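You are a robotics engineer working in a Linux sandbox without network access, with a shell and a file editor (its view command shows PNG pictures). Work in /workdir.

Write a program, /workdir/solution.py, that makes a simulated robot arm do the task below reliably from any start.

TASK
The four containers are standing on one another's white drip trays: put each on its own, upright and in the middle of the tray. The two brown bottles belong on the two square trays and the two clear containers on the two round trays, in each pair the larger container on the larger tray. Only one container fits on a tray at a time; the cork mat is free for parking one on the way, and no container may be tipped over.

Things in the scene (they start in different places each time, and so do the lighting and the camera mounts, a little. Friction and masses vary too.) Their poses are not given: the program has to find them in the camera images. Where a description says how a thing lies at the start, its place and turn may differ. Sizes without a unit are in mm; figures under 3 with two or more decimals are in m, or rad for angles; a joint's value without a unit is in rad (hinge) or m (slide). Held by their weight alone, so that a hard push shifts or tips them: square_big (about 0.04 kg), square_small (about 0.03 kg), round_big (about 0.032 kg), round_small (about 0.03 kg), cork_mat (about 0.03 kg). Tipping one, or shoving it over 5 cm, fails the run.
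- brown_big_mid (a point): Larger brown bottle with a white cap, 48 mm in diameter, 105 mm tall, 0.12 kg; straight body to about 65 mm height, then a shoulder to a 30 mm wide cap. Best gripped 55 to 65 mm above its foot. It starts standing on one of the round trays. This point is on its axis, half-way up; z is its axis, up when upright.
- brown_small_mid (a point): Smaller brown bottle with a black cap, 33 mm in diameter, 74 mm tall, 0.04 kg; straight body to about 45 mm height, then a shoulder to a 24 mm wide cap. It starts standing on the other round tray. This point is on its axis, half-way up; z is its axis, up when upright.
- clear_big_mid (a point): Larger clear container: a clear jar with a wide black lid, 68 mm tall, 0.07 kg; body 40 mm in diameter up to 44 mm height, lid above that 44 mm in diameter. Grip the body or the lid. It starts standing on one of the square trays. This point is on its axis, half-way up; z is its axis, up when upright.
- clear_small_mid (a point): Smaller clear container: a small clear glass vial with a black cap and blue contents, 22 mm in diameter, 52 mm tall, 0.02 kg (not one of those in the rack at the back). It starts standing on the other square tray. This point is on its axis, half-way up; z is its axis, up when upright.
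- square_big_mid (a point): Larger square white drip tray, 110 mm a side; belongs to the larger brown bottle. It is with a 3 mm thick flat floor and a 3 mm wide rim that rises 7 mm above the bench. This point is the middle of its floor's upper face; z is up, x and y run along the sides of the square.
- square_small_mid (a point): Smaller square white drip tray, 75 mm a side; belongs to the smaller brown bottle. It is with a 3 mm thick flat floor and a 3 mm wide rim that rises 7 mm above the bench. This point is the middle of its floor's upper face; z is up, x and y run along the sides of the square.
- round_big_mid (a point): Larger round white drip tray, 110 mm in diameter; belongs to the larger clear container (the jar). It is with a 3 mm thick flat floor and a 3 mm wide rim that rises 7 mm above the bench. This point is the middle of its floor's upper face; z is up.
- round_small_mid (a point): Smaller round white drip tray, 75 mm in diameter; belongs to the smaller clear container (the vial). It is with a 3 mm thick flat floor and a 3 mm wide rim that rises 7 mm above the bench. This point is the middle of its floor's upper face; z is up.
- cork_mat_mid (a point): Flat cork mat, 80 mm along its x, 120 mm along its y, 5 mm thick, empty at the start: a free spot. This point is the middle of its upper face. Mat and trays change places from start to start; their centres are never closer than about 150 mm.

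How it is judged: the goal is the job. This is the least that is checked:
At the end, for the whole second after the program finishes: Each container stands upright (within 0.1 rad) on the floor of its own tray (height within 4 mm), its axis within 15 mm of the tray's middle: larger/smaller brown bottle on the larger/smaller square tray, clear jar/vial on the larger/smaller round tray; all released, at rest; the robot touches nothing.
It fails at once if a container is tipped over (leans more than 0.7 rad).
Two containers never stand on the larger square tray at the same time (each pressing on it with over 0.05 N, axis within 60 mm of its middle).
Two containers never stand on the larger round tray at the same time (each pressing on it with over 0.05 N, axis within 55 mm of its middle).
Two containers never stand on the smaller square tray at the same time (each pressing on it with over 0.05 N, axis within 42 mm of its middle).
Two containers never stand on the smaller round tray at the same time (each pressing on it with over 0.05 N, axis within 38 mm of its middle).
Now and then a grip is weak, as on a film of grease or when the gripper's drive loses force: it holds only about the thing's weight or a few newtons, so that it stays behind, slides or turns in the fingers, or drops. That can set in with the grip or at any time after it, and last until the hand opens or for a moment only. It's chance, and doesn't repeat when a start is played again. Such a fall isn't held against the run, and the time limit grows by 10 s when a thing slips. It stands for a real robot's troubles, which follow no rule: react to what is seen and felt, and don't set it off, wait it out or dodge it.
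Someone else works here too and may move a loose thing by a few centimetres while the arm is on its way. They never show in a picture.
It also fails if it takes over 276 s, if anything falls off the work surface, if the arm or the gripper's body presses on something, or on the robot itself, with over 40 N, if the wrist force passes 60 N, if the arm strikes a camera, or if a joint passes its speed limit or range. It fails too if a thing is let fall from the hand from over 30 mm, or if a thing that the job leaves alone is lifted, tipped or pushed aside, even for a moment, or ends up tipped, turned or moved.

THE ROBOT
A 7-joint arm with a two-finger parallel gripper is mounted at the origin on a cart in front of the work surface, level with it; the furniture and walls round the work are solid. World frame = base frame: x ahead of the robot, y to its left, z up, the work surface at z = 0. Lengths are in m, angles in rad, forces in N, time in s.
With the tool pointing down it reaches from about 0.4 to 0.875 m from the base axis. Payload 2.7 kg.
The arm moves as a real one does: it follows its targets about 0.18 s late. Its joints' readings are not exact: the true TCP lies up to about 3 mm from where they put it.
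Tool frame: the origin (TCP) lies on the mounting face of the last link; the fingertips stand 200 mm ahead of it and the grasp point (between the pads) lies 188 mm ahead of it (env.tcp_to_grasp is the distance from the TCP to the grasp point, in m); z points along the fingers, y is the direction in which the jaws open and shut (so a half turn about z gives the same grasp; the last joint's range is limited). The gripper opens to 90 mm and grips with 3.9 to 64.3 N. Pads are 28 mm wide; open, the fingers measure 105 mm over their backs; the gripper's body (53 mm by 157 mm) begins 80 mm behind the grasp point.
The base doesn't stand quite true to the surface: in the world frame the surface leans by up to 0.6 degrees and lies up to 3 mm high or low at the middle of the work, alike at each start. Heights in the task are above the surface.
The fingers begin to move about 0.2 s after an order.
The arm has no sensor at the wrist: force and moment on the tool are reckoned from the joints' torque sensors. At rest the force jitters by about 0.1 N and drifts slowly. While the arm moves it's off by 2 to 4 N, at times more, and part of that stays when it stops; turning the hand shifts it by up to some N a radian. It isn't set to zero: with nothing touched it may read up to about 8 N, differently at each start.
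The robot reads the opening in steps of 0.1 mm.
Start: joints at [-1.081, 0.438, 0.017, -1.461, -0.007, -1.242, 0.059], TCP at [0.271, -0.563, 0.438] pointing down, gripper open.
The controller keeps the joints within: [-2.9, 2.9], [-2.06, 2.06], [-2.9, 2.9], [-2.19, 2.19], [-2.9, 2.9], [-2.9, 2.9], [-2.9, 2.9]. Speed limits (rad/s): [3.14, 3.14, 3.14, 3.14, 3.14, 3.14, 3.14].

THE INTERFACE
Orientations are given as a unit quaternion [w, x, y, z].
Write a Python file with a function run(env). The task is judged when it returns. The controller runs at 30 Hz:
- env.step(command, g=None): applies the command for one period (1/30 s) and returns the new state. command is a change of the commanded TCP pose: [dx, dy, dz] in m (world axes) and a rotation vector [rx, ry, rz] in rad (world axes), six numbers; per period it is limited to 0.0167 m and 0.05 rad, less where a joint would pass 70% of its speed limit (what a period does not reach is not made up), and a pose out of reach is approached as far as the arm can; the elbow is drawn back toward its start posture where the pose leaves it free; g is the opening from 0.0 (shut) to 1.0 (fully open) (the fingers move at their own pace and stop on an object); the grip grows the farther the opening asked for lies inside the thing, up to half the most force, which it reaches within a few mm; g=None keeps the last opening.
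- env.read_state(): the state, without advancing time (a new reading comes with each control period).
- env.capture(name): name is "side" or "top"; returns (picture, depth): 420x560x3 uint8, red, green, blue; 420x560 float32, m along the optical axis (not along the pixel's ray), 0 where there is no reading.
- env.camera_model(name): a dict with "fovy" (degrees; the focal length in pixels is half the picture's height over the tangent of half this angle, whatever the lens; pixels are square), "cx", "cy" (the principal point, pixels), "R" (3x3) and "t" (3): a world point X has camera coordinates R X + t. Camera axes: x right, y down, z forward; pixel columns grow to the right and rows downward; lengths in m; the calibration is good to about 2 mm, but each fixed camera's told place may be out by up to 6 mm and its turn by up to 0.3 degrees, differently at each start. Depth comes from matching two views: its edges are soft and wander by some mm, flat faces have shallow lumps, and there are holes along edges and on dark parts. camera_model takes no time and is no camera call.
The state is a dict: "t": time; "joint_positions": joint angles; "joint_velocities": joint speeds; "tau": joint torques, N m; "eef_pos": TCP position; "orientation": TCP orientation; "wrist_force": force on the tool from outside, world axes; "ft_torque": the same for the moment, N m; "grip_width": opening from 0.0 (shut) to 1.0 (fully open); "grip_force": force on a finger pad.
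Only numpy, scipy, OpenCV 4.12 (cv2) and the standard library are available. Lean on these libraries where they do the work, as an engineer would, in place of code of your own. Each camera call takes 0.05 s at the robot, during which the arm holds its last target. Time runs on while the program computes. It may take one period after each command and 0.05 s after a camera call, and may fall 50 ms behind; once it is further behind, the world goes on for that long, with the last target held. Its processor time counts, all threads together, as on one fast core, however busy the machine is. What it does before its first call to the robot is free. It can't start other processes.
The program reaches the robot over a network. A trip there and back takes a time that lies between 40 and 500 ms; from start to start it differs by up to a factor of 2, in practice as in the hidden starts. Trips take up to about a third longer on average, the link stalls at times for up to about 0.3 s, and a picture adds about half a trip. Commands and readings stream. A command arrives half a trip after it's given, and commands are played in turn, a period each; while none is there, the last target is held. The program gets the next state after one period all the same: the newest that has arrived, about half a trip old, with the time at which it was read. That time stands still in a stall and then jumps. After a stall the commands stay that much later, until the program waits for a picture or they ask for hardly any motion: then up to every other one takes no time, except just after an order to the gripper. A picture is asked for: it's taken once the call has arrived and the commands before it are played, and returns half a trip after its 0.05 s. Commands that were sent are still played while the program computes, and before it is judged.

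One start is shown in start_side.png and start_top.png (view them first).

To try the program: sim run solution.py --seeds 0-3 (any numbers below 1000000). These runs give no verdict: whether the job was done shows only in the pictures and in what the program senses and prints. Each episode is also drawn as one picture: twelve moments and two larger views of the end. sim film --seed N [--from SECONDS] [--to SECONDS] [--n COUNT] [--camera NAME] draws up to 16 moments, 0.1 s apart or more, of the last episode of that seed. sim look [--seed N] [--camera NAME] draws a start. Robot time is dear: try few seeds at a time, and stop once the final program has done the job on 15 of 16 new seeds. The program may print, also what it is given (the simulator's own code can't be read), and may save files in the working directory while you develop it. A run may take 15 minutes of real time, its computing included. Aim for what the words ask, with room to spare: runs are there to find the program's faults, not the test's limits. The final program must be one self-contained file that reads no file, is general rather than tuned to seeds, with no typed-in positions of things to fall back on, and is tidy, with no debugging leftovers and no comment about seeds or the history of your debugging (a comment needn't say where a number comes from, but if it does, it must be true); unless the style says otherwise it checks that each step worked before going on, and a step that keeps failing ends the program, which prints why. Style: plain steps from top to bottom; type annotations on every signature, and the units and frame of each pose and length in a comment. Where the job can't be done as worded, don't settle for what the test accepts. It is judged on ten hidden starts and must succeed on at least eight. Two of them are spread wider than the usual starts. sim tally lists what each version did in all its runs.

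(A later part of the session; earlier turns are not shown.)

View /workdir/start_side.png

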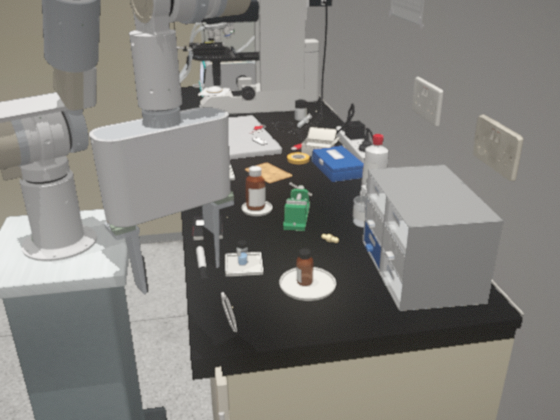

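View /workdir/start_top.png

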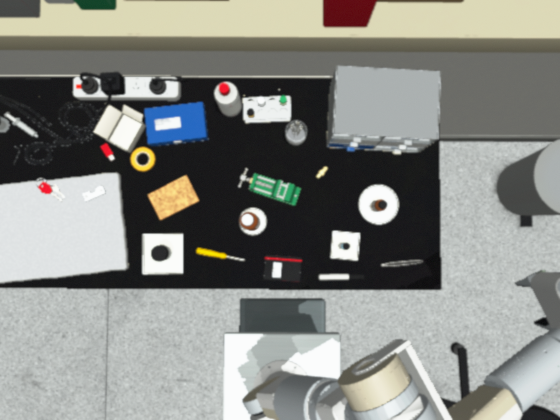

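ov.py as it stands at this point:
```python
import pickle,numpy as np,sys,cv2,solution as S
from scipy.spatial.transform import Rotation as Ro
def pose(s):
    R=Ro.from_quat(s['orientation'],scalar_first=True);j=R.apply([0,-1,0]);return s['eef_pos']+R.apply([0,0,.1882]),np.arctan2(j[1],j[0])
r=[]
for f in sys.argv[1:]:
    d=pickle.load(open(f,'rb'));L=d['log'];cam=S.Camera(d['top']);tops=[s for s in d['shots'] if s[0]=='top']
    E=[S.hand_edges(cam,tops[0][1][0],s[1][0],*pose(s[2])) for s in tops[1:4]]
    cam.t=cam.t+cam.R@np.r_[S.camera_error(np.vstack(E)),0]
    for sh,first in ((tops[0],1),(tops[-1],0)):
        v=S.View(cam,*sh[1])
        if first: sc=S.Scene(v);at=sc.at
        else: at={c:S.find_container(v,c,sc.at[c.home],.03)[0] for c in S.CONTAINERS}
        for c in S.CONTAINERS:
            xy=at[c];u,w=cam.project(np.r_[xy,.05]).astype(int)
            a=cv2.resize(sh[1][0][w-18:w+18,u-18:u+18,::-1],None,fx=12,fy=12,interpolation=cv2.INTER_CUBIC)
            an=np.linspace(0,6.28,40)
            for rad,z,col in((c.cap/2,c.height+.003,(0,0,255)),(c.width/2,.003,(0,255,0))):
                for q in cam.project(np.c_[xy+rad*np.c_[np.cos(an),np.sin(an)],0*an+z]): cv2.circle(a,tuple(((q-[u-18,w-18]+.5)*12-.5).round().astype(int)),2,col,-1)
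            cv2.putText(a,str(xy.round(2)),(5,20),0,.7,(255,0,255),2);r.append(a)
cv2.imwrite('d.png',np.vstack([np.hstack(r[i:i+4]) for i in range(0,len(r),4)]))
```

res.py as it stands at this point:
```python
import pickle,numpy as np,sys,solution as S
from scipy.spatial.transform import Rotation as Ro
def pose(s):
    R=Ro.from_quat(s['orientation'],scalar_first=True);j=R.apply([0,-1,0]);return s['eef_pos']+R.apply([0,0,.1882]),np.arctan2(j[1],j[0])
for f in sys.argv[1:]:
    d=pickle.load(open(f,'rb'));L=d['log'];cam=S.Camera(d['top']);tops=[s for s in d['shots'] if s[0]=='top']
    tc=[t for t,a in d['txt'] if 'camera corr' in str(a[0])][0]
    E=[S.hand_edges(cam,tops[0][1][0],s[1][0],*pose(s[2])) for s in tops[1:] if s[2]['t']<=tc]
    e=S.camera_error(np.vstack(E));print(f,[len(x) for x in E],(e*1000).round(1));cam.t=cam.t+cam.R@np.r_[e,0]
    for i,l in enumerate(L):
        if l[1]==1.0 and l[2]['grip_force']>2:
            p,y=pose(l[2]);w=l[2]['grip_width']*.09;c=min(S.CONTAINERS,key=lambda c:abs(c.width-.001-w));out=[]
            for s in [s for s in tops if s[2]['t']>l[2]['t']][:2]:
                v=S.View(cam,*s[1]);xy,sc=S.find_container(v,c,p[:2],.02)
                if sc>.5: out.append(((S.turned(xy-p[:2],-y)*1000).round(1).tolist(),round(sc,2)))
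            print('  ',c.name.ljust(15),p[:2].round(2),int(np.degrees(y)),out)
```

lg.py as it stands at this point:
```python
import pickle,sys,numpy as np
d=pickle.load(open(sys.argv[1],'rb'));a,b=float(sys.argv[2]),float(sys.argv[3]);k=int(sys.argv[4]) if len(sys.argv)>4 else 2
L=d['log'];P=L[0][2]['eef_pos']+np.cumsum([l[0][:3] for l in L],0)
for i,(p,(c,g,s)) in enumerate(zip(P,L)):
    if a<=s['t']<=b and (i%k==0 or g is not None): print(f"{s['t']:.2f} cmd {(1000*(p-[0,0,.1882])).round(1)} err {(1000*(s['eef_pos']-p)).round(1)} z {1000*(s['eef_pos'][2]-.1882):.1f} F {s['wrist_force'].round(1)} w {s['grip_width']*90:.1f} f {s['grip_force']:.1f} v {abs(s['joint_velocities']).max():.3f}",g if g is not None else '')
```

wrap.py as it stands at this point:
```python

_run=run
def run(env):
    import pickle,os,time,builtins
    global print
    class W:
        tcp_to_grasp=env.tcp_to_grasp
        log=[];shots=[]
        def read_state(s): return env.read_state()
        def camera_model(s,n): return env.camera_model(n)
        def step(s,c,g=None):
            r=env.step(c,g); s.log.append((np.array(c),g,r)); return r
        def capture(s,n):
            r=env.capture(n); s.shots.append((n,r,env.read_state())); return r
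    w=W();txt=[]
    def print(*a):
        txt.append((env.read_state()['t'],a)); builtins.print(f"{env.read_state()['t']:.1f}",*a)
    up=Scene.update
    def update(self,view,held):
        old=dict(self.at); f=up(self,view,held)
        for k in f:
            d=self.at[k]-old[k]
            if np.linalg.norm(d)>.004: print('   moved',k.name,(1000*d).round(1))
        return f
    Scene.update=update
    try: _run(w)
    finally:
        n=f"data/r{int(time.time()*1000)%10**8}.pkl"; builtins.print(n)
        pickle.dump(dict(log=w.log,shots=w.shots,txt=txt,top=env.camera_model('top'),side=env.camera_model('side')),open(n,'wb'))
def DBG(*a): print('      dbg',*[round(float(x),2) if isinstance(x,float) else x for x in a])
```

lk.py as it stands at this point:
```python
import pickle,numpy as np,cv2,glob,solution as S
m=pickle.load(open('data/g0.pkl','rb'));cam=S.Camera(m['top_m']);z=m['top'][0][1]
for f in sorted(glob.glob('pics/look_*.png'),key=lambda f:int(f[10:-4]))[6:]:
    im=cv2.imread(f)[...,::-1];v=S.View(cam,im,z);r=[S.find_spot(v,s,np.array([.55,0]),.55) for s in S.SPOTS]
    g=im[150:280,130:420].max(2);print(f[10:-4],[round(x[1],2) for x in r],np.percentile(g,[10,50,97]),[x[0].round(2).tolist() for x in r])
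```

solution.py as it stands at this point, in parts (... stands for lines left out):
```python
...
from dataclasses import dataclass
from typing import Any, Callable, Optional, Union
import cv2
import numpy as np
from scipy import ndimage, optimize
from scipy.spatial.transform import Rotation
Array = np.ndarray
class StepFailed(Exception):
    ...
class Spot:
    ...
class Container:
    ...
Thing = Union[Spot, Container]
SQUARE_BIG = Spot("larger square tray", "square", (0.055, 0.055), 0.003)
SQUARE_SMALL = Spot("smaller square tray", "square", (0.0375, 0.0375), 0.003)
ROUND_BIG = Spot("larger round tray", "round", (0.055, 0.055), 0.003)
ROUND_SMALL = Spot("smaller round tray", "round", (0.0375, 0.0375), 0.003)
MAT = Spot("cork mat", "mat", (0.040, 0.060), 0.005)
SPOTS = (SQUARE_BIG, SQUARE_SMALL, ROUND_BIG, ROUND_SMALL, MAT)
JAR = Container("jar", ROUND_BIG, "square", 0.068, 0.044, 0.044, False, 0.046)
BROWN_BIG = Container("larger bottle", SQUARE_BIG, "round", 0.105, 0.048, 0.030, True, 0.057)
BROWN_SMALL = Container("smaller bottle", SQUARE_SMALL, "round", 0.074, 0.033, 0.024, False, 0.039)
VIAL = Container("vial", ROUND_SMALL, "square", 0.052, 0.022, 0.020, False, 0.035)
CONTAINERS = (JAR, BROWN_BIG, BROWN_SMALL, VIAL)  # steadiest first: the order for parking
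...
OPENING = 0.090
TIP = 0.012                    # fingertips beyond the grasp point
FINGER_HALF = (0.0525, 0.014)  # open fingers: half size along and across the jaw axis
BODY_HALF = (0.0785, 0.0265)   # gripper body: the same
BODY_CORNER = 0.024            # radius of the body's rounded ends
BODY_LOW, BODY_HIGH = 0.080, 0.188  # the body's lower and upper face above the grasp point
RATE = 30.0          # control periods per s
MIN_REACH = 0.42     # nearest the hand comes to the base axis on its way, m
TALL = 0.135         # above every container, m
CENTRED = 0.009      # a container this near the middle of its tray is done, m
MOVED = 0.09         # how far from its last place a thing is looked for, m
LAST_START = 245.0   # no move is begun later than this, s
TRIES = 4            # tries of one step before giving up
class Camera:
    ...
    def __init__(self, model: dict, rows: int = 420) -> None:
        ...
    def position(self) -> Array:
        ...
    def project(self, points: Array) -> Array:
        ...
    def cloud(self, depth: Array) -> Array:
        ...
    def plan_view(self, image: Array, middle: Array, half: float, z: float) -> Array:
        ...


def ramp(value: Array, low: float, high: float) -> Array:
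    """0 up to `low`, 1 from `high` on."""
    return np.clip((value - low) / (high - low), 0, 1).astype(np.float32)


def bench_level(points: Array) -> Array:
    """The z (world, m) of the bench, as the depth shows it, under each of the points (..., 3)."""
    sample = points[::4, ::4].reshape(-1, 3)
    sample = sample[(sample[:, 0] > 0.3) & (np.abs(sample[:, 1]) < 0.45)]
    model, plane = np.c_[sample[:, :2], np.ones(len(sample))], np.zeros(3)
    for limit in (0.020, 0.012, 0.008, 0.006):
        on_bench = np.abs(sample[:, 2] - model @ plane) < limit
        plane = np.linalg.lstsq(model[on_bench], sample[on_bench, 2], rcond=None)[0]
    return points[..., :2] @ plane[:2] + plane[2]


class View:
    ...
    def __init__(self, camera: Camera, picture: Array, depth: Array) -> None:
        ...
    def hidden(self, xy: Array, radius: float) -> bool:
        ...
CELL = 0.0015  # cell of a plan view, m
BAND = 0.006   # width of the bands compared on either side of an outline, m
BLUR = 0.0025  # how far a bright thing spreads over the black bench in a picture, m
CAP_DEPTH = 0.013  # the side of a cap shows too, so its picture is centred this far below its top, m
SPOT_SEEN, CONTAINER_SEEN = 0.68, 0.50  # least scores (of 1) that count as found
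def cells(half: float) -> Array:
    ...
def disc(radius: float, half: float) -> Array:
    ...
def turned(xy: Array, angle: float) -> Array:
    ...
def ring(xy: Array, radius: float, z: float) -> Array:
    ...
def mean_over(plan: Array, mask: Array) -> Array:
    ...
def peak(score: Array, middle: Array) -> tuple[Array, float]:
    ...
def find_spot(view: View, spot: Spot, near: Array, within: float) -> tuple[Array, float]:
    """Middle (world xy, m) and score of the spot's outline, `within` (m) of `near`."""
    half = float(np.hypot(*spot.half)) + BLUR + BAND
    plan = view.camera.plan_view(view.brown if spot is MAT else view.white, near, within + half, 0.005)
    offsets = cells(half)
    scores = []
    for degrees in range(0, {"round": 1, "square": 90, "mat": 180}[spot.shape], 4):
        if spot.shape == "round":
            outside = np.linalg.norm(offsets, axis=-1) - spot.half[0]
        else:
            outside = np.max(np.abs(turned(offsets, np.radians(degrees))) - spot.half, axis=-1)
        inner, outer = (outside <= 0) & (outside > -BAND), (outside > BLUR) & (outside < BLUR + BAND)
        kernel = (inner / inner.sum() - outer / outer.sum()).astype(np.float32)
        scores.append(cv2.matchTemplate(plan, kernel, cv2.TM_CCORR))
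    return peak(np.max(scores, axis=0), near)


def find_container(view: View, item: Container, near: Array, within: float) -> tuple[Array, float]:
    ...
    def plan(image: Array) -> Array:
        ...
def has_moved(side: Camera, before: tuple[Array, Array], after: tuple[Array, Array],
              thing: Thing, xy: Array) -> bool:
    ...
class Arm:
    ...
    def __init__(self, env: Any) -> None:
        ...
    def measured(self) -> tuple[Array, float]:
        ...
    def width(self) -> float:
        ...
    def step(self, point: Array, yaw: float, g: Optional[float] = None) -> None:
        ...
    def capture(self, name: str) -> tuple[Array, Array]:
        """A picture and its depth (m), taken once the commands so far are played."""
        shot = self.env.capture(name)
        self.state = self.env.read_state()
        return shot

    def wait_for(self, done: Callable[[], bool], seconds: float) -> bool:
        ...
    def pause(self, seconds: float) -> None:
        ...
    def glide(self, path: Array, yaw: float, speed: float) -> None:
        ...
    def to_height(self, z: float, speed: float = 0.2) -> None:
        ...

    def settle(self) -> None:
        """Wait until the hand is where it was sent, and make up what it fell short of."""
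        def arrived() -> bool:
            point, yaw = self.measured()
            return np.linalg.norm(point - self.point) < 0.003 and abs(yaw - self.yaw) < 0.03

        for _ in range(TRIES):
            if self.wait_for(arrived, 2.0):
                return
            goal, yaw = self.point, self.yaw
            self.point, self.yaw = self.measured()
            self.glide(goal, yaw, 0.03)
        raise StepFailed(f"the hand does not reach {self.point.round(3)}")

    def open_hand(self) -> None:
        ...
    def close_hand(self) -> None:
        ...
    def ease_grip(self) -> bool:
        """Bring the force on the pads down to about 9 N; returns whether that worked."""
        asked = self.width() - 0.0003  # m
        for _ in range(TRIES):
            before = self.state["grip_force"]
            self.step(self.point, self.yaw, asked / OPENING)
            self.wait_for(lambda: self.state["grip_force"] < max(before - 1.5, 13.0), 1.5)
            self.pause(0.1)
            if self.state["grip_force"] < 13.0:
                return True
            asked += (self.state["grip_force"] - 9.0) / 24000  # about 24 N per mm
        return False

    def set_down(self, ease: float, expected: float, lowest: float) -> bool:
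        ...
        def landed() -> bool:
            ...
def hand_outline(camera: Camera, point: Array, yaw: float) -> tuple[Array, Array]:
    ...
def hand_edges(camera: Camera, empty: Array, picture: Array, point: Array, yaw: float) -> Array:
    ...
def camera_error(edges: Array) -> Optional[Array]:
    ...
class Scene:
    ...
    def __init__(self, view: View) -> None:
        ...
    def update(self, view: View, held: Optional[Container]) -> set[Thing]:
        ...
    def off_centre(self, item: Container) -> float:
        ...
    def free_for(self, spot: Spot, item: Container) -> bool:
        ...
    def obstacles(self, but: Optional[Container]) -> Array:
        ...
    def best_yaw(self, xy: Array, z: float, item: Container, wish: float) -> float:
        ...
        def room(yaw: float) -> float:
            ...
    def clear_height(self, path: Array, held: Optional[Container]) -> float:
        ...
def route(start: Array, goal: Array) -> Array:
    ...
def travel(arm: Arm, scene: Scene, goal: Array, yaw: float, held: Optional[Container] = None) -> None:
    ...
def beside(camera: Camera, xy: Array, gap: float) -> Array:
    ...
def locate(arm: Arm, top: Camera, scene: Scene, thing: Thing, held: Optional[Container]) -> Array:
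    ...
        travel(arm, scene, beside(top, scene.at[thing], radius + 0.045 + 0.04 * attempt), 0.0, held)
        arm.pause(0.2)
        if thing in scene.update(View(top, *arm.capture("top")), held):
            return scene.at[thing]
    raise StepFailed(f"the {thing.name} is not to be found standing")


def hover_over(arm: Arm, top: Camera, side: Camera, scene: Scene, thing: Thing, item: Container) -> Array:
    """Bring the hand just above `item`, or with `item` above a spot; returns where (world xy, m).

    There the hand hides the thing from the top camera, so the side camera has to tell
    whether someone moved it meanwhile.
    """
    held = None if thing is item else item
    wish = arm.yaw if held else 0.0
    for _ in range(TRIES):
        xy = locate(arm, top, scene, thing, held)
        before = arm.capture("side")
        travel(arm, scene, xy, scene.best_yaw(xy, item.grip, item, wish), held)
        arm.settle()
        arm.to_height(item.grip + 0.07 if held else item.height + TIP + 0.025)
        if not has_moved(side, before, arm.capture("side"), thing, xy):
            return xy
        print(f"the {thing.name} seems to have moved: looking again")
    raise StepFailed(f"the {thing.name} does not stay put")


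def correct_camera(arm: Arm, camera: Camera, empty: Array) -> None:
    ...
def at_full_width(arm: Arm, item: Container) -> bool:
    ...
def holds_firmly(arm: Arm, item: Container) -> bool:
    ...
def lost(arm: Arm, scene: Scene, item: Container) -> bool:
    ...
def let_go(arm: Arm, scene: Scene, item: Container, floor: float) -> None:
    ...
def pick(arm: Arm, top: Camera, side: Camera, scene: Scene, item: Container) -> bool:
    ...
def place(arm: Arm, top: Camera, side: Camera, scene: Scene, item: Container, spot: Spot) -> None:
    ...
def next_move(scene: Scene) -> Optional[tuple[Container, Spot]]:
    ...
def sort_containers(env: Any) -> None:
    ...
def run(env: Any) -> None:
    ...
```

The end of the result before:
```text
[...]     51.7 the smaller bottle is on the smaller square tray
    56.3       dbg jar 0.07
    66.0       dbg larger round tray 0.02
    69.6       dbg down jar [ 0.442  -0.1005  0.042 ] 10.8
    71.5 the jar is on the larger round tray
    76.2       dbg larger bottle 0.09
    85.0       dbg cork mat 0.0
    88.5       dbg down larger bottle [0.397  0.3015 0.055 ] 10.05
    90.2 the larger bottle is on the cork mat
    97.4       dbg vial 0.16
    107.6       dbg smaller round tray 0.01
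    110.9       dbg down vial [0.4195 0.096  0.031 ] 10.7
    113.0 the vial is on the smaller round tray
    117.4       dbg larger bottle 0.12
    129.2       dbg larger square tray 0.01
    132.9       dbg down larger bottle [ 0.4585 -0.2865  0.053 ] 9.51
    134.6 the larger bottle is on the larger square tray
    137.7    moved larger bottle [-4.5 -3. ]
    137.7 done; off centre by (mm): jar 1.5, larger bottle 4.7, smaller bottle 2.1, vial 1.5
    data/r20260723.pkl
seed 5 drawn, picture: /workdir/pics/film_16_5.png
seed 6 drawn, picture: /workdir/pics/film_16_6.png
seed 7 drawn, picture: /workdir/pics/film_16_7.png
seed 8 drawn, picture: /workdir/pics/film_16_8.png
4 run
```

```bash
cd /workdir; rm data/r20256041.pkl data/r20230042.pkl data/r20260723.pkl; python3 -c "
import cv2,numpy as np
ims=[cv2.resize(cv2.imread(f'pics/look_{i}.png')[90:310,90:450],None,fx=2.5,fy=2.5) for i in (29,23,36,45,22,32)]
cv2.imwrite('m.png',np.vstack([np.hstack(ims[i:i+2]) for i in (0,2,4)]))"; python3 ov.py data/r20221857.pkl; python3 res.py data/r20221857.pkl
```

View /workdir/m.png

View /workdir/d.png

```text
data/r20221857.pkl [69, 136, 32] [ 0.7 -2.1]
   jar             [ 0.57 -0.22] -59 [([0.8, 1.3], 0.83), ([0.8, 1.3], 0.84)]
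   smaller bottle  [0.44 0.31] 0 [([6.0, -1.5], 0.62), ([6.0, -1.5], 0.77)]
   vial            [ 0.45 -0.21] 0 [([1.5, -0.0], 0.62), ([3.0, -0.0], 0.64)]
   larger bottle   [0.61 0.25] 0 [([1.5, 1.5], 0.71), ([1.5, 1.5], 0.71)]
   jar             [0.43 0.12] -29 [([1.3, 0.7], 0.78)]
```

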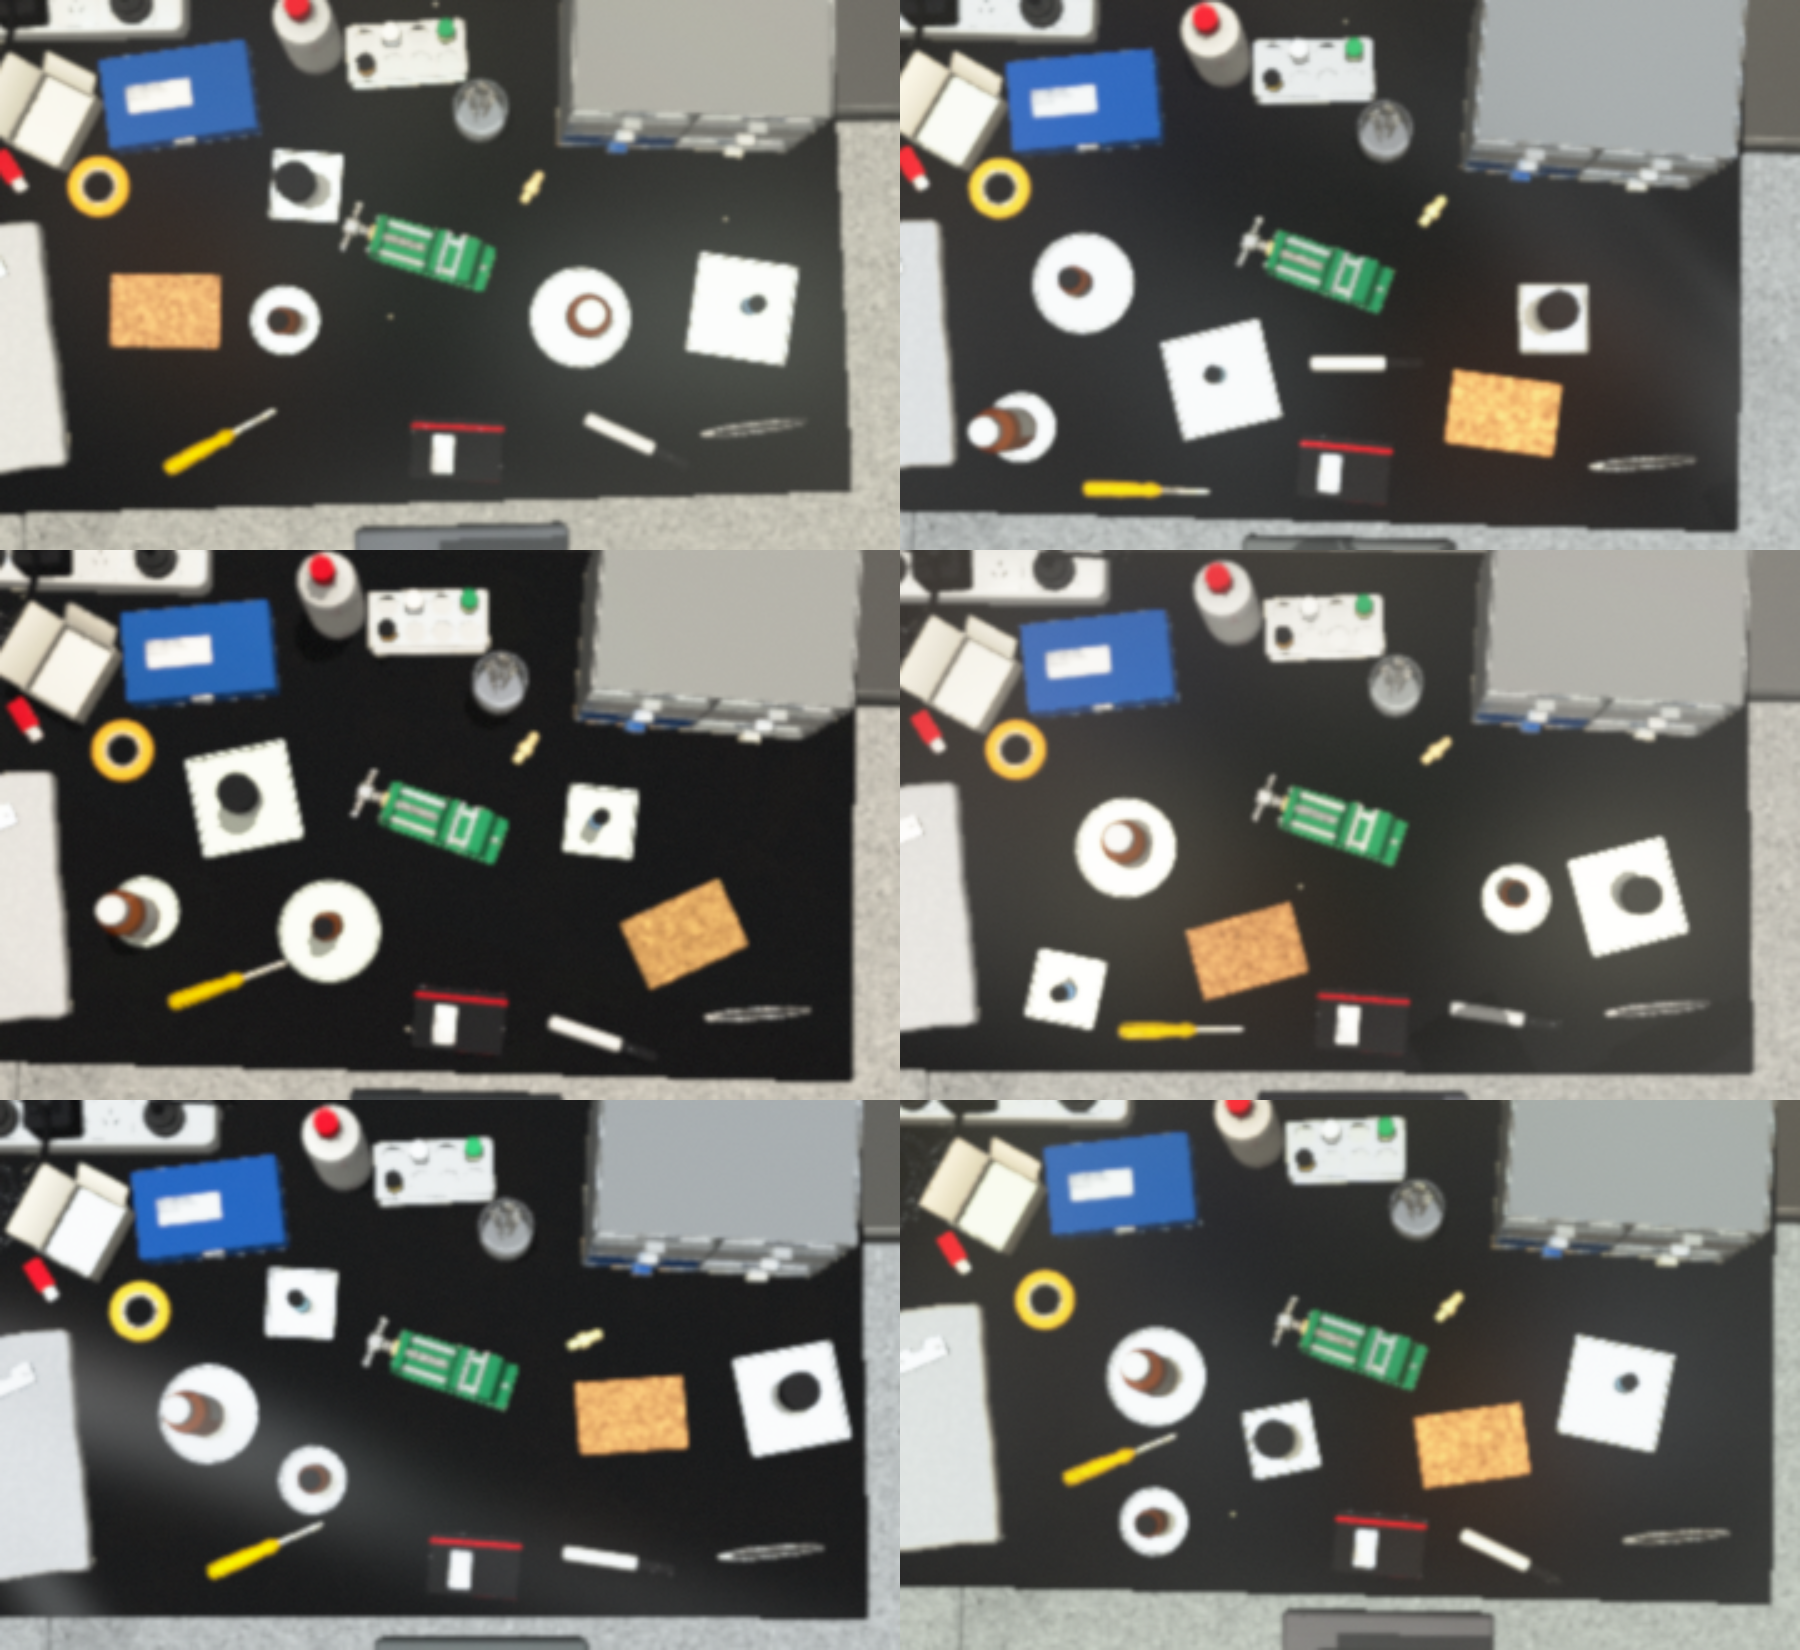

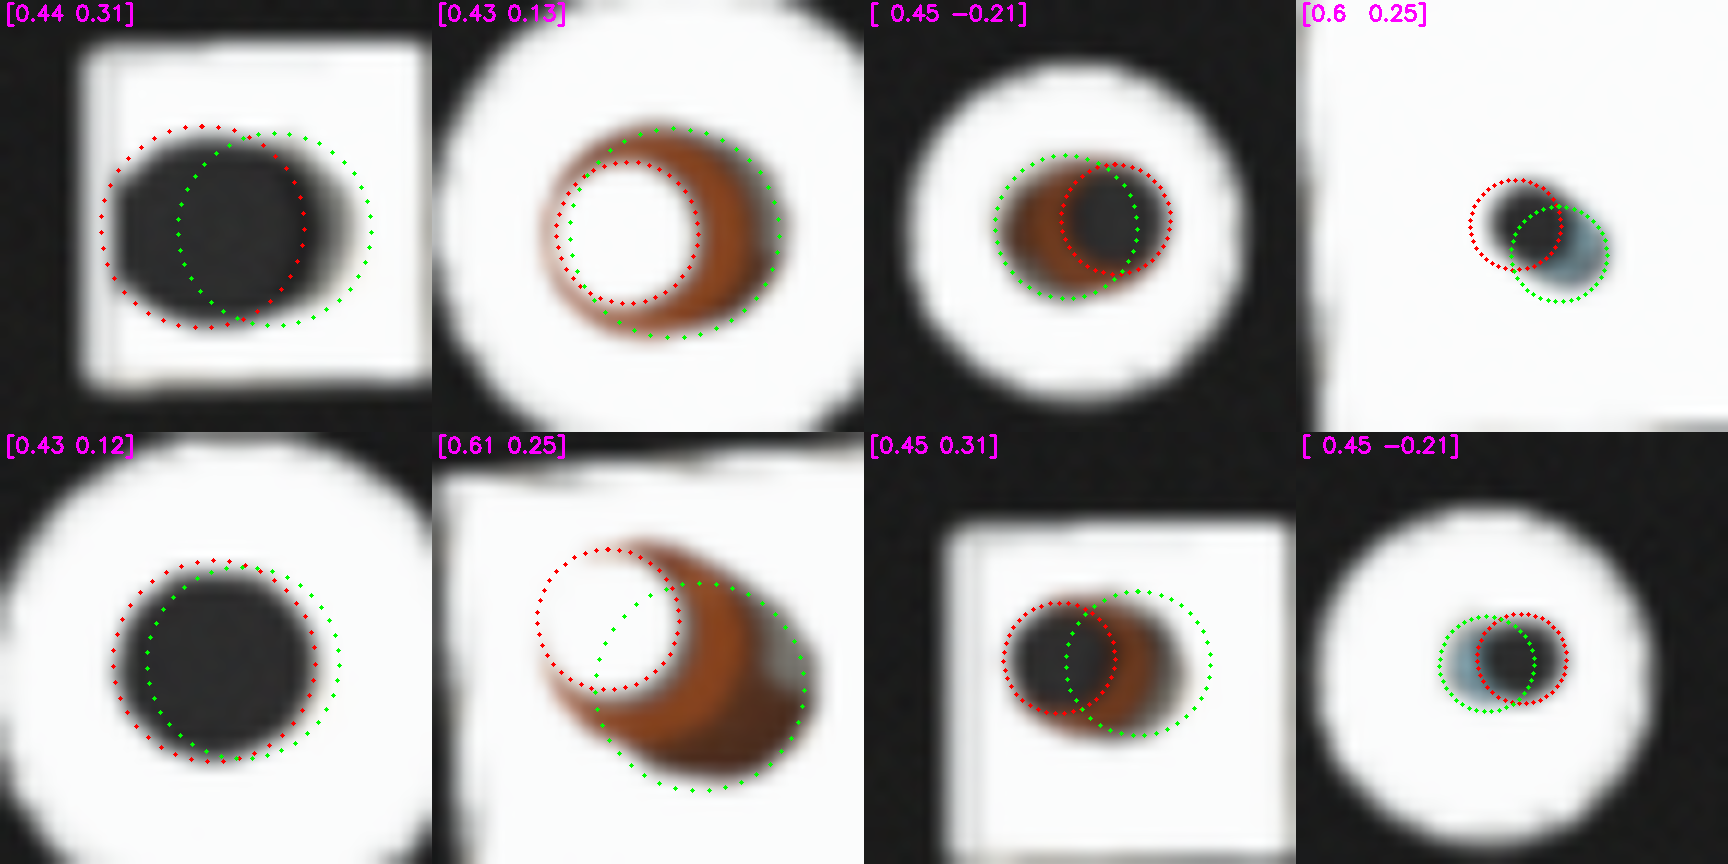

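```bash
cd /workdir; python3 lg.py data/r20221857.pkl 39.5 44 5;echo; python3 lg.py data/r20221857.pkl 51 56.5 3; python3 - <<'E'
s=open('solution.py').read()
def rep(a,b):
    global s
    assert a in s,a
    s=s.replace(a,b)
rep('''def bench_level(''','''def without_glare(picture: Array) -> Array:
    """The picture less the veil of stray light that shows on the black bench."""
    most, least = picture.max(axis=2), picture.min(axis=2)
    bench = cv2.erode(((most < 105) & (most - least < 25)).astype(np.float32), np.ones((7, 7)))
    light = (picture.astype(np.float32) / 255) ** 2.2
    stack = cv2.resize(np.dstack([light * bench[..., None], bench]), None, fx=0.25, fy=0.25,
                       interpolation=cv2.INTER_AREA)
    stack = cv2.GaussianBlur(stack, (0, 0), 1.5) + 0.05 * cv2.GaussianBlur(stack, (0, 0), 6)
    veil = cv2.resize(stack[..., :3] / (stack[..., 3:] + 1e-4), picture.shape[1::-1])
    return (255 * np.clip(light - np.clip(veil - 0.008, 0, None), 0, 1) ** (1 / 2.2)).astype(np.uint8)


def bench_level(''')
rep("""        shot = self.env.capture(name)
        self.state = self.env.read_state()
        return shot""","""        picture, depth = self.env.capture(name)
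        self.state = self.env.read_state()
        return without_glare(picture), depth""")
rep('''    plan = view.camera.plan_view(view.brown if spot is MAT else view.white, near, within + half, 0.005)
''','''    colour, uncovered = (view.camera.plan_view(image, near, within + half, 0.005) for image in
                         (view.brown if spot is MAT else view.white, 1 - ramp(view.height, 0.025, 0.04)))
''')
rep('''        scores.append(cv2.matchTemplate(plan, kernel, cv2.TM_CCORR))
''','''        contrast = cv2.matchTemplate((colour - 0.5) * uncovered, kernel, cv2.TM_CCORR)
        scores.append(contrast / np.maximum(mean_over(uncovered, inner | outer), 0.75))
''')
rep('''    for _ in range(TRIES):
        xy = locate(arm, top, scene, thing, held)
        before''','''    doubted = np.full(2, np.inf)  # world xy, m
    for _ in range(TRIES):
        xy = locate(arm, top, scene, thing, held)
        before''')
rep('''        if not has_moved(side, before, arm.capture("side"), thing, xy):
            return xy
        print(f"the {thing.name} seems to have moved: looking again")
''','''        if np.linalg.norm(xy - doubted) < 0.005 or not has_moved(side, before, arm.capture("side"), thing, xy):
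            return
        print(f"the {thing.name} seems to have moved: looking again")
        doubted = xy
''')
rep('''item: Container) -> Array:
    """Bring the hand just above `item`, or with `item` above a spot; returns where (world xy, m).''','''item: Container) -> None:
    """Bring the hand just above `item`, or with `item` above a spot.''')
open('solution.py','w').write(s)
w=open('wrap.py').read()
w=w.replace("s.shots.append((n,r,env.read_state()))","s.shots.append((n,(r[0],r[1].astype(np.float16)),env.read_state()))")
w=w.replace("pickle.dump(dict(","import gzip;pickle.dump(dict(").replace("shots=w.shots","shots=[x for x in w.shots if x[0]=='top']")
open('wrap.py','w').write(w)
E
sed -i 's/v=S.View(cam,im,z)/v=S.View(cam,S.without_glare(im),z);v.height*=0/; s/,\[x\[0\].round(2).tolist() for x in r\])/)/' lk.py; python3 lk.py | awk '{print}' | sort -k1 -n | tail -26
cat > sc.py <<'E'
import pickle,numpy as np,sys,time,solution as S
for f in sys.argv[1:]:
    d=pickle.load(open(f,'rb'));cam=S.Camera(d['top']);T=[s for s in d['shots'] if s[0]=='top']
    t=time.time();g=S.without_glare(T[0][1][0]);t1=time.time();v=S.View(cam,g,T[0][1][1].astype('f'));sc=S.Scene(v);print(f,t1-t,time.time()-t1)
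    for s in T[:1]+T[4::2]:
        v=S.View(cam,S.without_glare(s[1][0]),s[1][1].astype('f'))
        print('  ',[round(S.find_spot(v,p,sc.at[p],.09)[1],2) for p in S.SPOTS],[round(max(S.find_container(v,c,sc.at[p],.03)[1] for p in S.SPOTS),2) for c in S.CONTAINERS])
    v=S.View(cam,g,T[0][1][1].astype('f'))
    for c in S.CONTAINERS:
        r=[S.find_container(v,c,np.array([x,y]),.02) for x in np.arange(.3,.7,.04) for y in np.arange(-.44,.44,.04)]
        r=[(round(s,2),xy.round(2).tolist()) for xy,s in r if min(np.linalg.norm(xy-sc.at[o]) for o in S.CONTAINERS)>.04];print('   false',c.name,max(r))
E
python3 sc.py data/r20221857.pkl data/r19484631.pkl
```

```text
39.71 cmd [ 451.1 -205.8  109.6] err [ 0.1 -0.1  2.6] z 112.2 F [ 0.6 -2.9  1.5] w 89.9 f 0.0 v 0.016 
39.88 cmd [ 451.1 -205.8   95.2] err [ 0.1 -0.1 17. ] z 112.1 F [ 0.3 -2.9  1.3] w 89.9 f 0.0 v 0.003 
40.04 cmd [ 451.1 -205.8   71.6] err [ 0.  -0.1 40.5] z 112.1 F [ 0.3 -2.9  1.5] w 89.9 f 0.0 v 0.002 
40.21 cmd [ 451.1 -205.8   50.4] err [ 0.1 -0.2 60.1] z 110.5 F [ 1.3 -2.6  1.8] w 89.9 f 0.0 v 0.085 
40.38 cmd [ 451.1 -205.8   42. ] err [ 0.2 -0.2 56.3] z 98.3 F [ 1.6 -2.9  1.2] w 89.9 f 0.0 v 0.252 
40.54 cmd [ 451.1 -205.8   42. ] err [ 0.1 -0.1 34.2] z 76.2 F [ 1.  -3.5  0.6] w 89.9 f 0.0 v 0.311 
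40.71 cmd [ 451.1 -205.8   42. ] err [-0.2  0.  12.8] z 54.8 F [ 0.1 -1.3 -1.1] w 89.9 f 0.0 v 0.231 
40.88 cmd [ 451.1 -205.8   42. ] err [-0.2  0.   2.3] z 44.3 F [ 0.6 -3.2  0.5] w 89.9 f 0.0 v 0.061 
40.91 cmd [ 451.1 -205.8   42. ] err [-0.2 -0.   1.7] z 43.7 F [ 0.  -2.8  0.1] w 89.9 f 0.0 v 0.043 0.0
41.04 cmd [ 451.1 -205.8   42. ] err [-0.1 -0.   1.1] z 43.1 F [ 0.8 -2.7 -0.4] w 89.9 f 0.0 v 0.027 
41.21 cmd [ 451.1 -205.8   42. ] err [-0.4  0.1  0.9] z 42.9 F [ 1.  -3.4  0.4] w 89.9 f 0.0 v 0.024 
41.38 cmd [ 451.1 -205.8   42. ] err [-0.8  0.2  0.6] z 42.6 F [ 0.3 -2.9  0.9] w 89.9 f 0.0 v 0.023 
41.55 cmd [ 451.1 -205.8   42. ] err [-1.2  0.3  0.2] z 42.2 F [ 0.  -2.5  0.4] w 80.8 f 0.0 v 0.021 
41.71 cmd [ 451.1 -205.8   42. ] err [-1.5  0.5 -0. ] z 42.0 F [ 0.3 -2.7  0.1] w 62.1 f 0.0 v 0.021 
41.88 cmd [ 451.1 -205.8   42. ] err [-0.6  0.1  0.5] z 42.5 F [ 0.5 -3.1 -0.5] w 42.0 f 0.0 v 0.020 
42.04 cmd [ 451.1 -205.8   42. ] err [-0.2 -0.   0.7] z 42.7 F [ 0.4 -3.2 -1.4] w 32.2 f 31.9 v 0.017 
42.21 cmd [ 451.1 -205.8   42. ] err [-0.  -0.1  0.8] z 42.8 F [ 0.7 -3.2 -1.5] w 32.2 f 31.9 v 0.018 
42.38 cmd [ 451.1 -205.8   45.8] err [ 0.1 -0.1 -2.9] z 42.9 F [-0.  -3.8 -1.2] w 32.2 f 31.9 v 0.015 
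42.54 cmd [ 451.1 -205.8   60.1] err [  0.1  -0.1 -17.3] z 42.9 F [-0.2 -3.5 -1.1] w 32.2 f 31.9 v 0.017 
42.71 cmd [ 451.1 -205.8   82.1] err [  0.2  -0.2 -39.2] z 42.9 F [-0.2 -3.4 -1.2] w 32.2 f 31.9 v 0.013 
42.88 cmd [ 451.1 -205.8  106.9] err [ -0.1  -0.1 -63.1] z 43.8 F [ 0.7 -3.8 -2.1] w 32.2 f 31.9 v 0.116 
43.04 cmd [ 451.1 -205.8  128.9] err [ -0.2  -0.  -73.4] z 55.5 F [ 1.3 -2.2 -1.4] w 32.2 f 31.9 v 0.235 
43.21 cmd [ 451.1 -205.8  143.3] err [  0.2  -0.1 -65. ] z 78.3 F [ 1.  -2.4 -0.6] w 32.2 f 31.9 v 0.315 
43.36 cmd [ 451.1 -205.8  147. ] err [  0.3   0.  -46.5] z 100.5 F [ 0.1 -1.9 -0.8] w 32.2 f 31.9 v 0.333 
43.36 cmd [ 451.1 -205.8  147. ] err [  0.3   0.  -46.5] z 100.5 F [ 0.1 -1.9 -0.8] w 32.2 f 31.9 v 0.333 
43.71 cmd [ 451.1 -205.8  147. ] err [ 0.3  0.3 -6.5] z 140.5 F [ 1.6 -1.9  0.3] w 32.2 f 31.9 v 0.108 
43.88 cmd [ 451.1 -205.8  147. ] err [-0.   0.1 -3.3] z 143.7 F [ 0.4 -3.5 -0.5] w 32.2 f 31.9 v 0.043 

51.09 cmd [443.6 311.7 108.5] err [ 0.  -0.1  1.5] z 110.0 F [ 1.  -2.8  0.4] w 32.2 f 31.9 v 0.022 
51.19 cmd [443.6 311.7 101.3] err [0.1 0.  8.7] z 110.0 F [ 1.1 -2.9  0.4] w 32.2 f 31.9 v 0.006 
51.29 cmd [443.6 311.7  88.5] err [ 0.1 -0.  21.5] z 110.0 F [ 1.1 -3.   0.6] w 32.2 f 31.9 v 0.003 
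51.39 cmd [443.6 311.7  75.7] err [ 0.  -0.  34.2] z 109.9 F [ 1.1 -3.   0.4] w 32.2 f 31.9 v 0.002 
51.49 cmd [443.6 311.7  68.5] err [ 0.  -0.1 41.4] z 109.9 F [ 1.1 -3.   0.2] w 32.2 f 31.9 v 0.005 
51.56 cmd [443.6 311.7  68. ] err [ 0.1 -0.1 41.7] z 109.7 F [ 1.1 -2.8  0.9] w 32.2 f 31.9 v 0.050 0.35476934523809517
51.59 cmd [443.6 311.7  68. ] err [ 0.2 -0.  41. ] z 109.0 F [ 1.3 -3.1  0.8] w 32.2 f 31.9 v 0.084 
51.69 cmd [443.6 311.7  68. ] err [ 0.3  0.1 35. ] z 103.0 F [ 0.7 -2.9  0.2] w 32.2 f 31.9 v 0.196 
51.79 cmd [443.6 311.7  68. ] err [ 0.1  0.  23.7] z 91.7 F [ 1.1 -3.5  0.2] w 32.2 f 31.9 v 0.250 
51.89 cmd [443.6 311.7  68. ] err [-0.1 -0.2 11.7] z 79.8 F [ 0.3 -2.9 -0.5] w 32.2 f 31.9 v 0.200 
51.99 cmd [443.6 311.7  68. ] err [-0.3 -0.3  3.8] z 71.8 F [ 0.6 -3.4 -0.7] w 32.2 f 31.9 v 0.099 
52.09 cmd [443.6 311.7  68. ] err [-0.2 -0.2  1.2] z 69.2 F [ 0.7 -3.6 -0. ] w 32.2 f 31.9 v 0.035 
52.19 cmd [443.6 311.7  68. ] err [-0.1 -0.2  0.9] z 68.9 F [ 0.6 -3.6 -0.7] w 32.2 f 31.9 v 0.028 
52.29 cmd [443.6 311.7  68. ] err [-0.3 -0.3  0.9] z 68.9 F [ 0.  -3.4 -0.2] w 32.2 f 31.9 v 0.026 
52.39 cmd [443.6 311.7  68. ] err [-0.4 -0.4  0.8] z 68.8 F [-0.1 -3.1  0. ] w 32.5 f 23.6 v 0.024 
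52.49 cmd [443.6 311.7  68. ] err [-0.6 -0.6  0.6] z 68.6 F [ 0.9 -3.3 -0.3] w 32.5 f 22.5 v 0.026 0.36105440467147704
52.59 cmd [443.6 311.7  68. ] err [-0.8 -0.7  0.3] z 68.3 F [ 0.3 -3.1 -0.6] w 32.5 f 22.5 v 0.023 
52.69 cmd [443.6 311.7  68. ] err [-0.9 -0.8  0.1] z 68.1 F [ 0.5 -2.8 -1.2] w 32.5 f 22.5 v 0.022 
52.79 cmd [443.6 311.7  68. ] err [-1.1 -1.  -0.1] z 67.9 F [ 1.  -2.8 -1.6] w 32.5 f 22.5 v 0.023 
52.89 cmd [443.6 311.7  68. ] err [-1.2 -1.  -0.2] z 67.9 F [ 0.8 -2.3 -1.6] w 32.5 f 22.5 v 0.021 
52.99 cmd [443.6 311.7  68. ] err [-0.6 -0.6  0.3] z 68.3 F [ 0.6 -2.9 -0.6] w 32.5 f 22.5 v 0.022 
53.09 cmd [443.6 311.7  68. ] err [-0.3 -0.3  0.6] z 68.6 F [ 0.6 -2.4 -1. ] w 32.7 f 11.8 v 0.019 
53.19 cmd [443.6 311.7  67.7] err [-0.1 -0.2  1. ] z 68.7 F [ 0.  -1.8 -0.4] w 32.7 f 11.1 v 0.019 
53.30 cmd [443.6 311.7  66.1] err [-0.  -0.1  2.7] z 68.8 F [-0.2 -2.3 -0.5] w 32.7 f 11.1 v 0.018 
53.39 cmd [443.6 311.7  63.2] err [ 0.  -0.1  5.7] z 68.9 F [-0.3 -2.  -0.5] w 32.7 f 11.1 v 0.017 
53.49 cmd [443.6 311.7  59.3] err [ 0.  -0.1  9.6] z 68.9 F [-0.3 -1.9 -0.2] w 32.7 f 11.1 v 0.018 
53.59 cmd [443.6 311.7  54.7] err [ 0.1 -0.  14.1] z 68.9 F [-0.3 -2.  -0.1] w 32.7 f 11.1 v 0.017 
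53.70 cmd [443.6 311.7  49.9] err [ 0.  -0.1 18.6] z 68.5 F [-1.3 -2.9  0.2] w 32.7 f 11.1 v 0.017 
53.79 cmd [443.6 311.7  45.2] err [-0.1 -0.1 22.2] z 67.4 F [-0.5 -2.6 -0. ] w 32.7 f 11.1 v 0.036 
53.89 cmd [443.6 311.7  41. ] err [ 0.5  0.3 24.2] z 65.2 F [ 0.5 -3.2  0.6] w 32.7 f 11.1 v 0.069 
53.99 cmd [443.6 311.7  37.8] err [ 1.2  0.9 24.4] z 62.2 F [ 0.8 -2.6 -0.2] w 32.7 f 11.1 v 0.088 
54.09 cmd [443.6 311.7  35.7] err [ 1.9  1.5 22.7] z 58.4 F [ 1.8 -3.   0.1] w 32.7 f 11.1 v 0.102 
54.19 cmd [443.6 311.7  35. ] err [ 1.4  1.1 18.3] z 53.3 F [ 0.1 -2.5  0.3] w 32.7 f 11.1 v 0.098 
54.29 cmd [443.6 311.7  35. ] err [ 0.8  0.5 13. ] z 48.0 F [ 1.5 -3.3 -0.4] w 32.7 f 11.1 v 0.093 
54.39 cmd [443.6 311.7  35. ] err [0.6 0.2 9.2] z 44.2 F [-2.8 -3.7 22.9] w 32.7 f 10.9 v 0.035 
54.43 cmd [443.6 311.7  35. ] err [0.6 0.2 8.6] z 43.6 F [-3.7 -4.2 23.8] w 32.7 f 12.1 v 0.044 1.0
54.49 cmd [443.6 311.7  35. ] err [0.9 0.4 7.8] z 42.8 F [-4.3 -4.3 25.1] w 32.7 f 12.3 v 0.063 
54.59 cmd [443.6 311.7  35. ] err [1.4 0.6 6.1] z 41.2 F [-3.6 -4.8 23.5] w 32.7 f 11.7 v 0.043 
54.69 cmd [443.6 311.7  35. ] err [1.6 0.7 5.1] z 40.1 F [-3.3 -3.8 22.3] w 32.7 f 11.8 v 0.019 
54.79 cmd [443.6 311.7  35. ] err [1.5 0.7 4.7] z 39.8 F [-3.6 -4.  22.2] w 32.7 f 11.4 v 0.011 
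54.89 cmd [443.6 311.7  35. ] err [1.5 0.7 4.6] z 39.7 F [-3.  -3.5 22.4] w 32.7 f 11.6 v 0.013 
54.99 cmd [443.6 311.7  35. ] err [1.3 0.7 3.7] z 38.7 F [ 1.5 -2.4 -0.7] w 34.7 f 0.0 v 0.048 
55.09 cmd [443.6 311.7  35. ] err [0.3 0.2 1.3] z 36.4 F [ 0.8 -2.5 -0.3] w 44.9 f 0.0 v 0.021 
55.19 cmd [443.6 311.7  35. ] err [0.1 0.  0.6] z 35.6 F [ 1.3 -2.7 -0.5] w 56.7 f 0.0 v 0.010 
55.30 cmd [443.6 311.7  35. ] err [ 0.1 -0.1  0.6] z 35.6 F [ 1.5 -2.6 -0.2] w 69.7 f 0.0 v 0.010 
55.39 cmd [443.6 311.7  35. ] err [ 0.  -0.1  0.6] z 35.6 F [ 1.6 -2.4 -0.1] w 80.8 f 0.0 v 0.008 
55.49 cmd [443.6 311.7  35.4] err [-0.1 -0.2  0.3] z 35.7 F [ 1.6 -2.2 -0.2] w 88.7 f 0.0 v 0.009 
55.59 cmd [443.6 311.7  41. ] err [-0.1 -0.2 -5.3] z 35.7 F [ 1.6 -2.2  0.1] w 89.8 f 0.0 v 0.009 
55.69 cmd [443.6 311.7  52.6] err [ -0.2  -0.2 -16.9] z 35.7 F [ 1.8 -2.1  0.1] w 89.9 f 0.0 v 0.009 
55.79 cmd [443.6 311.7  68.8] err [ -0.2  -0.3 -33.1] z 35.7 F [ 1.9 -2.3 -0.1] w 89.9 f 0.0 v 0.006 
55.89 cmd [443.6 311.7  87.8] err [ -0.3  -0.3 -52. ] z 35.8 F [ 1.6 -2.5 -0.3] w 89.9 f 0.0 v 0.008 
56.00 cmd [443.6 311.7 107.1] err [ -0.3  -0.4 -71.3] z 35.8 F [ 1.7 -2.6 -0.6] w 89.9 f 0.0 v 0.010 
56.09 cmd [443.6 311.7 124.5] err [ -1.4  -1.2 -87.9] z 36.6 F [ 0.9 -2.  -1. ] w 89.9 f 0.0 v 0.176 
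56.19 cmd [443.6 311.7 137.8] err [ -1.9  -1.6 -92.5] z 45.3 F [-0.6 -3.3 -1. ] w 89.9 f 0.0 v 0.266 
56.29 cmd [443.6 311.7 145.5] err [ -0.9  -0.8 -83.7] z 61.8 F [ 0.9 -2.6 -0.4] w 89.9 f 0.0 v 0.341 
56.39 cmd [444.2 311.6 147. ] err [ -1.1  -0.3 -66.6] z 80.4 F [ 0.5 -3.1  0.4] w 89.9 f 0.0 v 0.391 
56.49 cmd [451.9 309.6 147. ] err [ -8.8   1.8 -47.8] z 99.3 F [ 0.9 -3.6 -0.9] w 89.9 f 0.0 v 0.391 
21 [0.9, 0.89, 0.94, 0.93, 0.92] [ 27.  29. 250.]
22 [0.88, 0.9, 0.94, 0.91, 0.93] [ 28.  36. 251.]
23 [0.85, 0.9, 0.89, 0.68, 0.89] [ 42.  54. 251.]
24 [0.91, 0.92, 0.95, 0.83, 0.92] [ 20.  30. 254.]
25 [0.95, 0.86, 0.96, 0.74, 0.93] [ 26.  28. 252.]
26 [0.94, 0.91, 0.93, 0.93, 0.93] [ 26.  29. 254.]
27 [0.92, 0.9, 0.93, 0.93, 0.95] [ 27.  29. 252.]
28 [0.94, 0.9, 0.96, 0.81, 0.88] [ 45.  52. 254.]
29 [0.86, 0.83, 0.92, 0.9, 0.9] [ 43.  58. 253.]
30 [0.9, 0.9, 0.84, 0.95, 0.93] [ 28.  31. 254.]
31 [0.89, 0.88, 0.96, 0.8, 0.95] [ 27.  29. 254.]
32 [0.88, 0.93, 0.95, 0.94, 0.92] [ 47.  55. 251.]
33 [0.82, 0.86, 0.88, 0.89, 0.91] [ 27.  29. 254.]
34 [0.86, 0.89, 0.94, 0.92, 0.94] [ 37.  43. 254.]
35 [0.87, 0.78, 0.9, 0.85, 0.9] [ 27.  29. 254.]
36 [0.87, 0.9, 0.9, 0.69, 0.93] [ 24.  27. 253.]
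37 [0.89, 0.79, 0.93, 0.94, 0.93] [ 27.  29. 251.]
38 [0.92, 0.91, 0.95, 0.78, 0.96] [ 24.  26. 252.]
39 [0.94, 0.89, 0.94, 0.89, 0.95] [ 19.  26. 252.]
40 [0.94, 0.91, 0.95, 0.84, 0.95] [ 29.  50. 250.]
41 [0.87, 0.91, 0.91, 0.88, 0.93] [ 26.  34. 253.]
42 [0.93, 0.9, 0.92, 0.89, 0.94] [ 33.  46. 253.]
43 [0.9, 0.92, 0.96, 0.86, 0.94] [ 28.  40. 251.]
44 [0.88, 0.89, 0.92, 0.89, 0.91] [ 26.  28. 252.]
45 [0.92, 0.87, 0.94, 0.92, 0.92] [ 47.  66. 255.]
46 [0.9, 0.9, 0.95, 0.86, 0.94] [ 34.  44. 254.]
data/r20221857.pkl 0.02585458755493164 1.1382274627685547
   [0.81, 0.82, 0.88, 0.88, 0.94] [0.84, 0.78, 0.81, 0.75]
   [0.83, 0.87, 0.9, 0.9, 0.94] [0.78, 0.77, 0.71, 0.72]
   [0.81, 0.82, 0.88, 0.93, 0.93] [0.83, 0.77, 0.73, 0.72]
   [0.85, 0.81, 0.89, 0.89, 0.94] [0.8, 0.77, 0.64, 0.76]
   [0.82, 0.39, 0.9, 0.89, 0.94] [0.81, 0.79, 0.64, 0.62]
   [0.82, 0.83, 0.89, 0.92, 0.9] [0.79, 0.72, 0.85, 0.68]
   [0.81, 0.83, 0.89, 0.88, 0.94] [0.79, 0.73, 0.78, 0.74]
   false jar (0.24, [0.54, -0.01])
   false larger bottle (0.28, [0.34, 0.01])
   false smaller bottle (0.32, [0.54, -0.02])
   false vial (0.46, [0.54, -0.02])
data/r19484631.pkl 0.026304006576538086 1.1115953922271729
   [0.84, 0.86, 0.89, 0.89, 0.94] [0.83, 0.81, 0.85, 0.73]
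   [0.84, 0.91, 0.88, 0.31, 0.94] [0.86, 0.39, 0.8, 0.75]
   [0.84, 0.92, 0.93, 0.63, 0.94] [0.85, 0.41, 0.84, 0.69]
   [0.85, 0.86, 0.89, 0.88, 0.94] [0.86, 0.82, 0.83, 0.76]
   [0.85, 0.86, 0.89, 0.87, 0.94] [0.86, 0.71, 0.85, 0.76]
   [0.84, 0.89, 0.93, 0.45, 0.94] [0.85, 0.39, 0.83, 0.72]
   [0.85, 0.86, 0.89, 0.9, 0.94] [0.85, 0.7, 0.84, 0.73]
   [0.88, 0.28, 0.88, 0.88, 0.94] [0.87, 0.79, 0.64, 0.71]
   [0.84, 0.86, 0.89, 0.89, 0.94] [0.86, 0.8, 0.85, 0.76]
   [0.84, 0.86, 0.89, 0.89, 0.94] [0.86, 0.82, 0.85, 0.72]
   false jar (0.28, [0.54, -0.0])
   false larger bottle (0.29, [0.34, 0.01])
   false smaller bottle (0.25, [0.6, 0.34])
   false vial (0.37, [0.54, -0.02])
```

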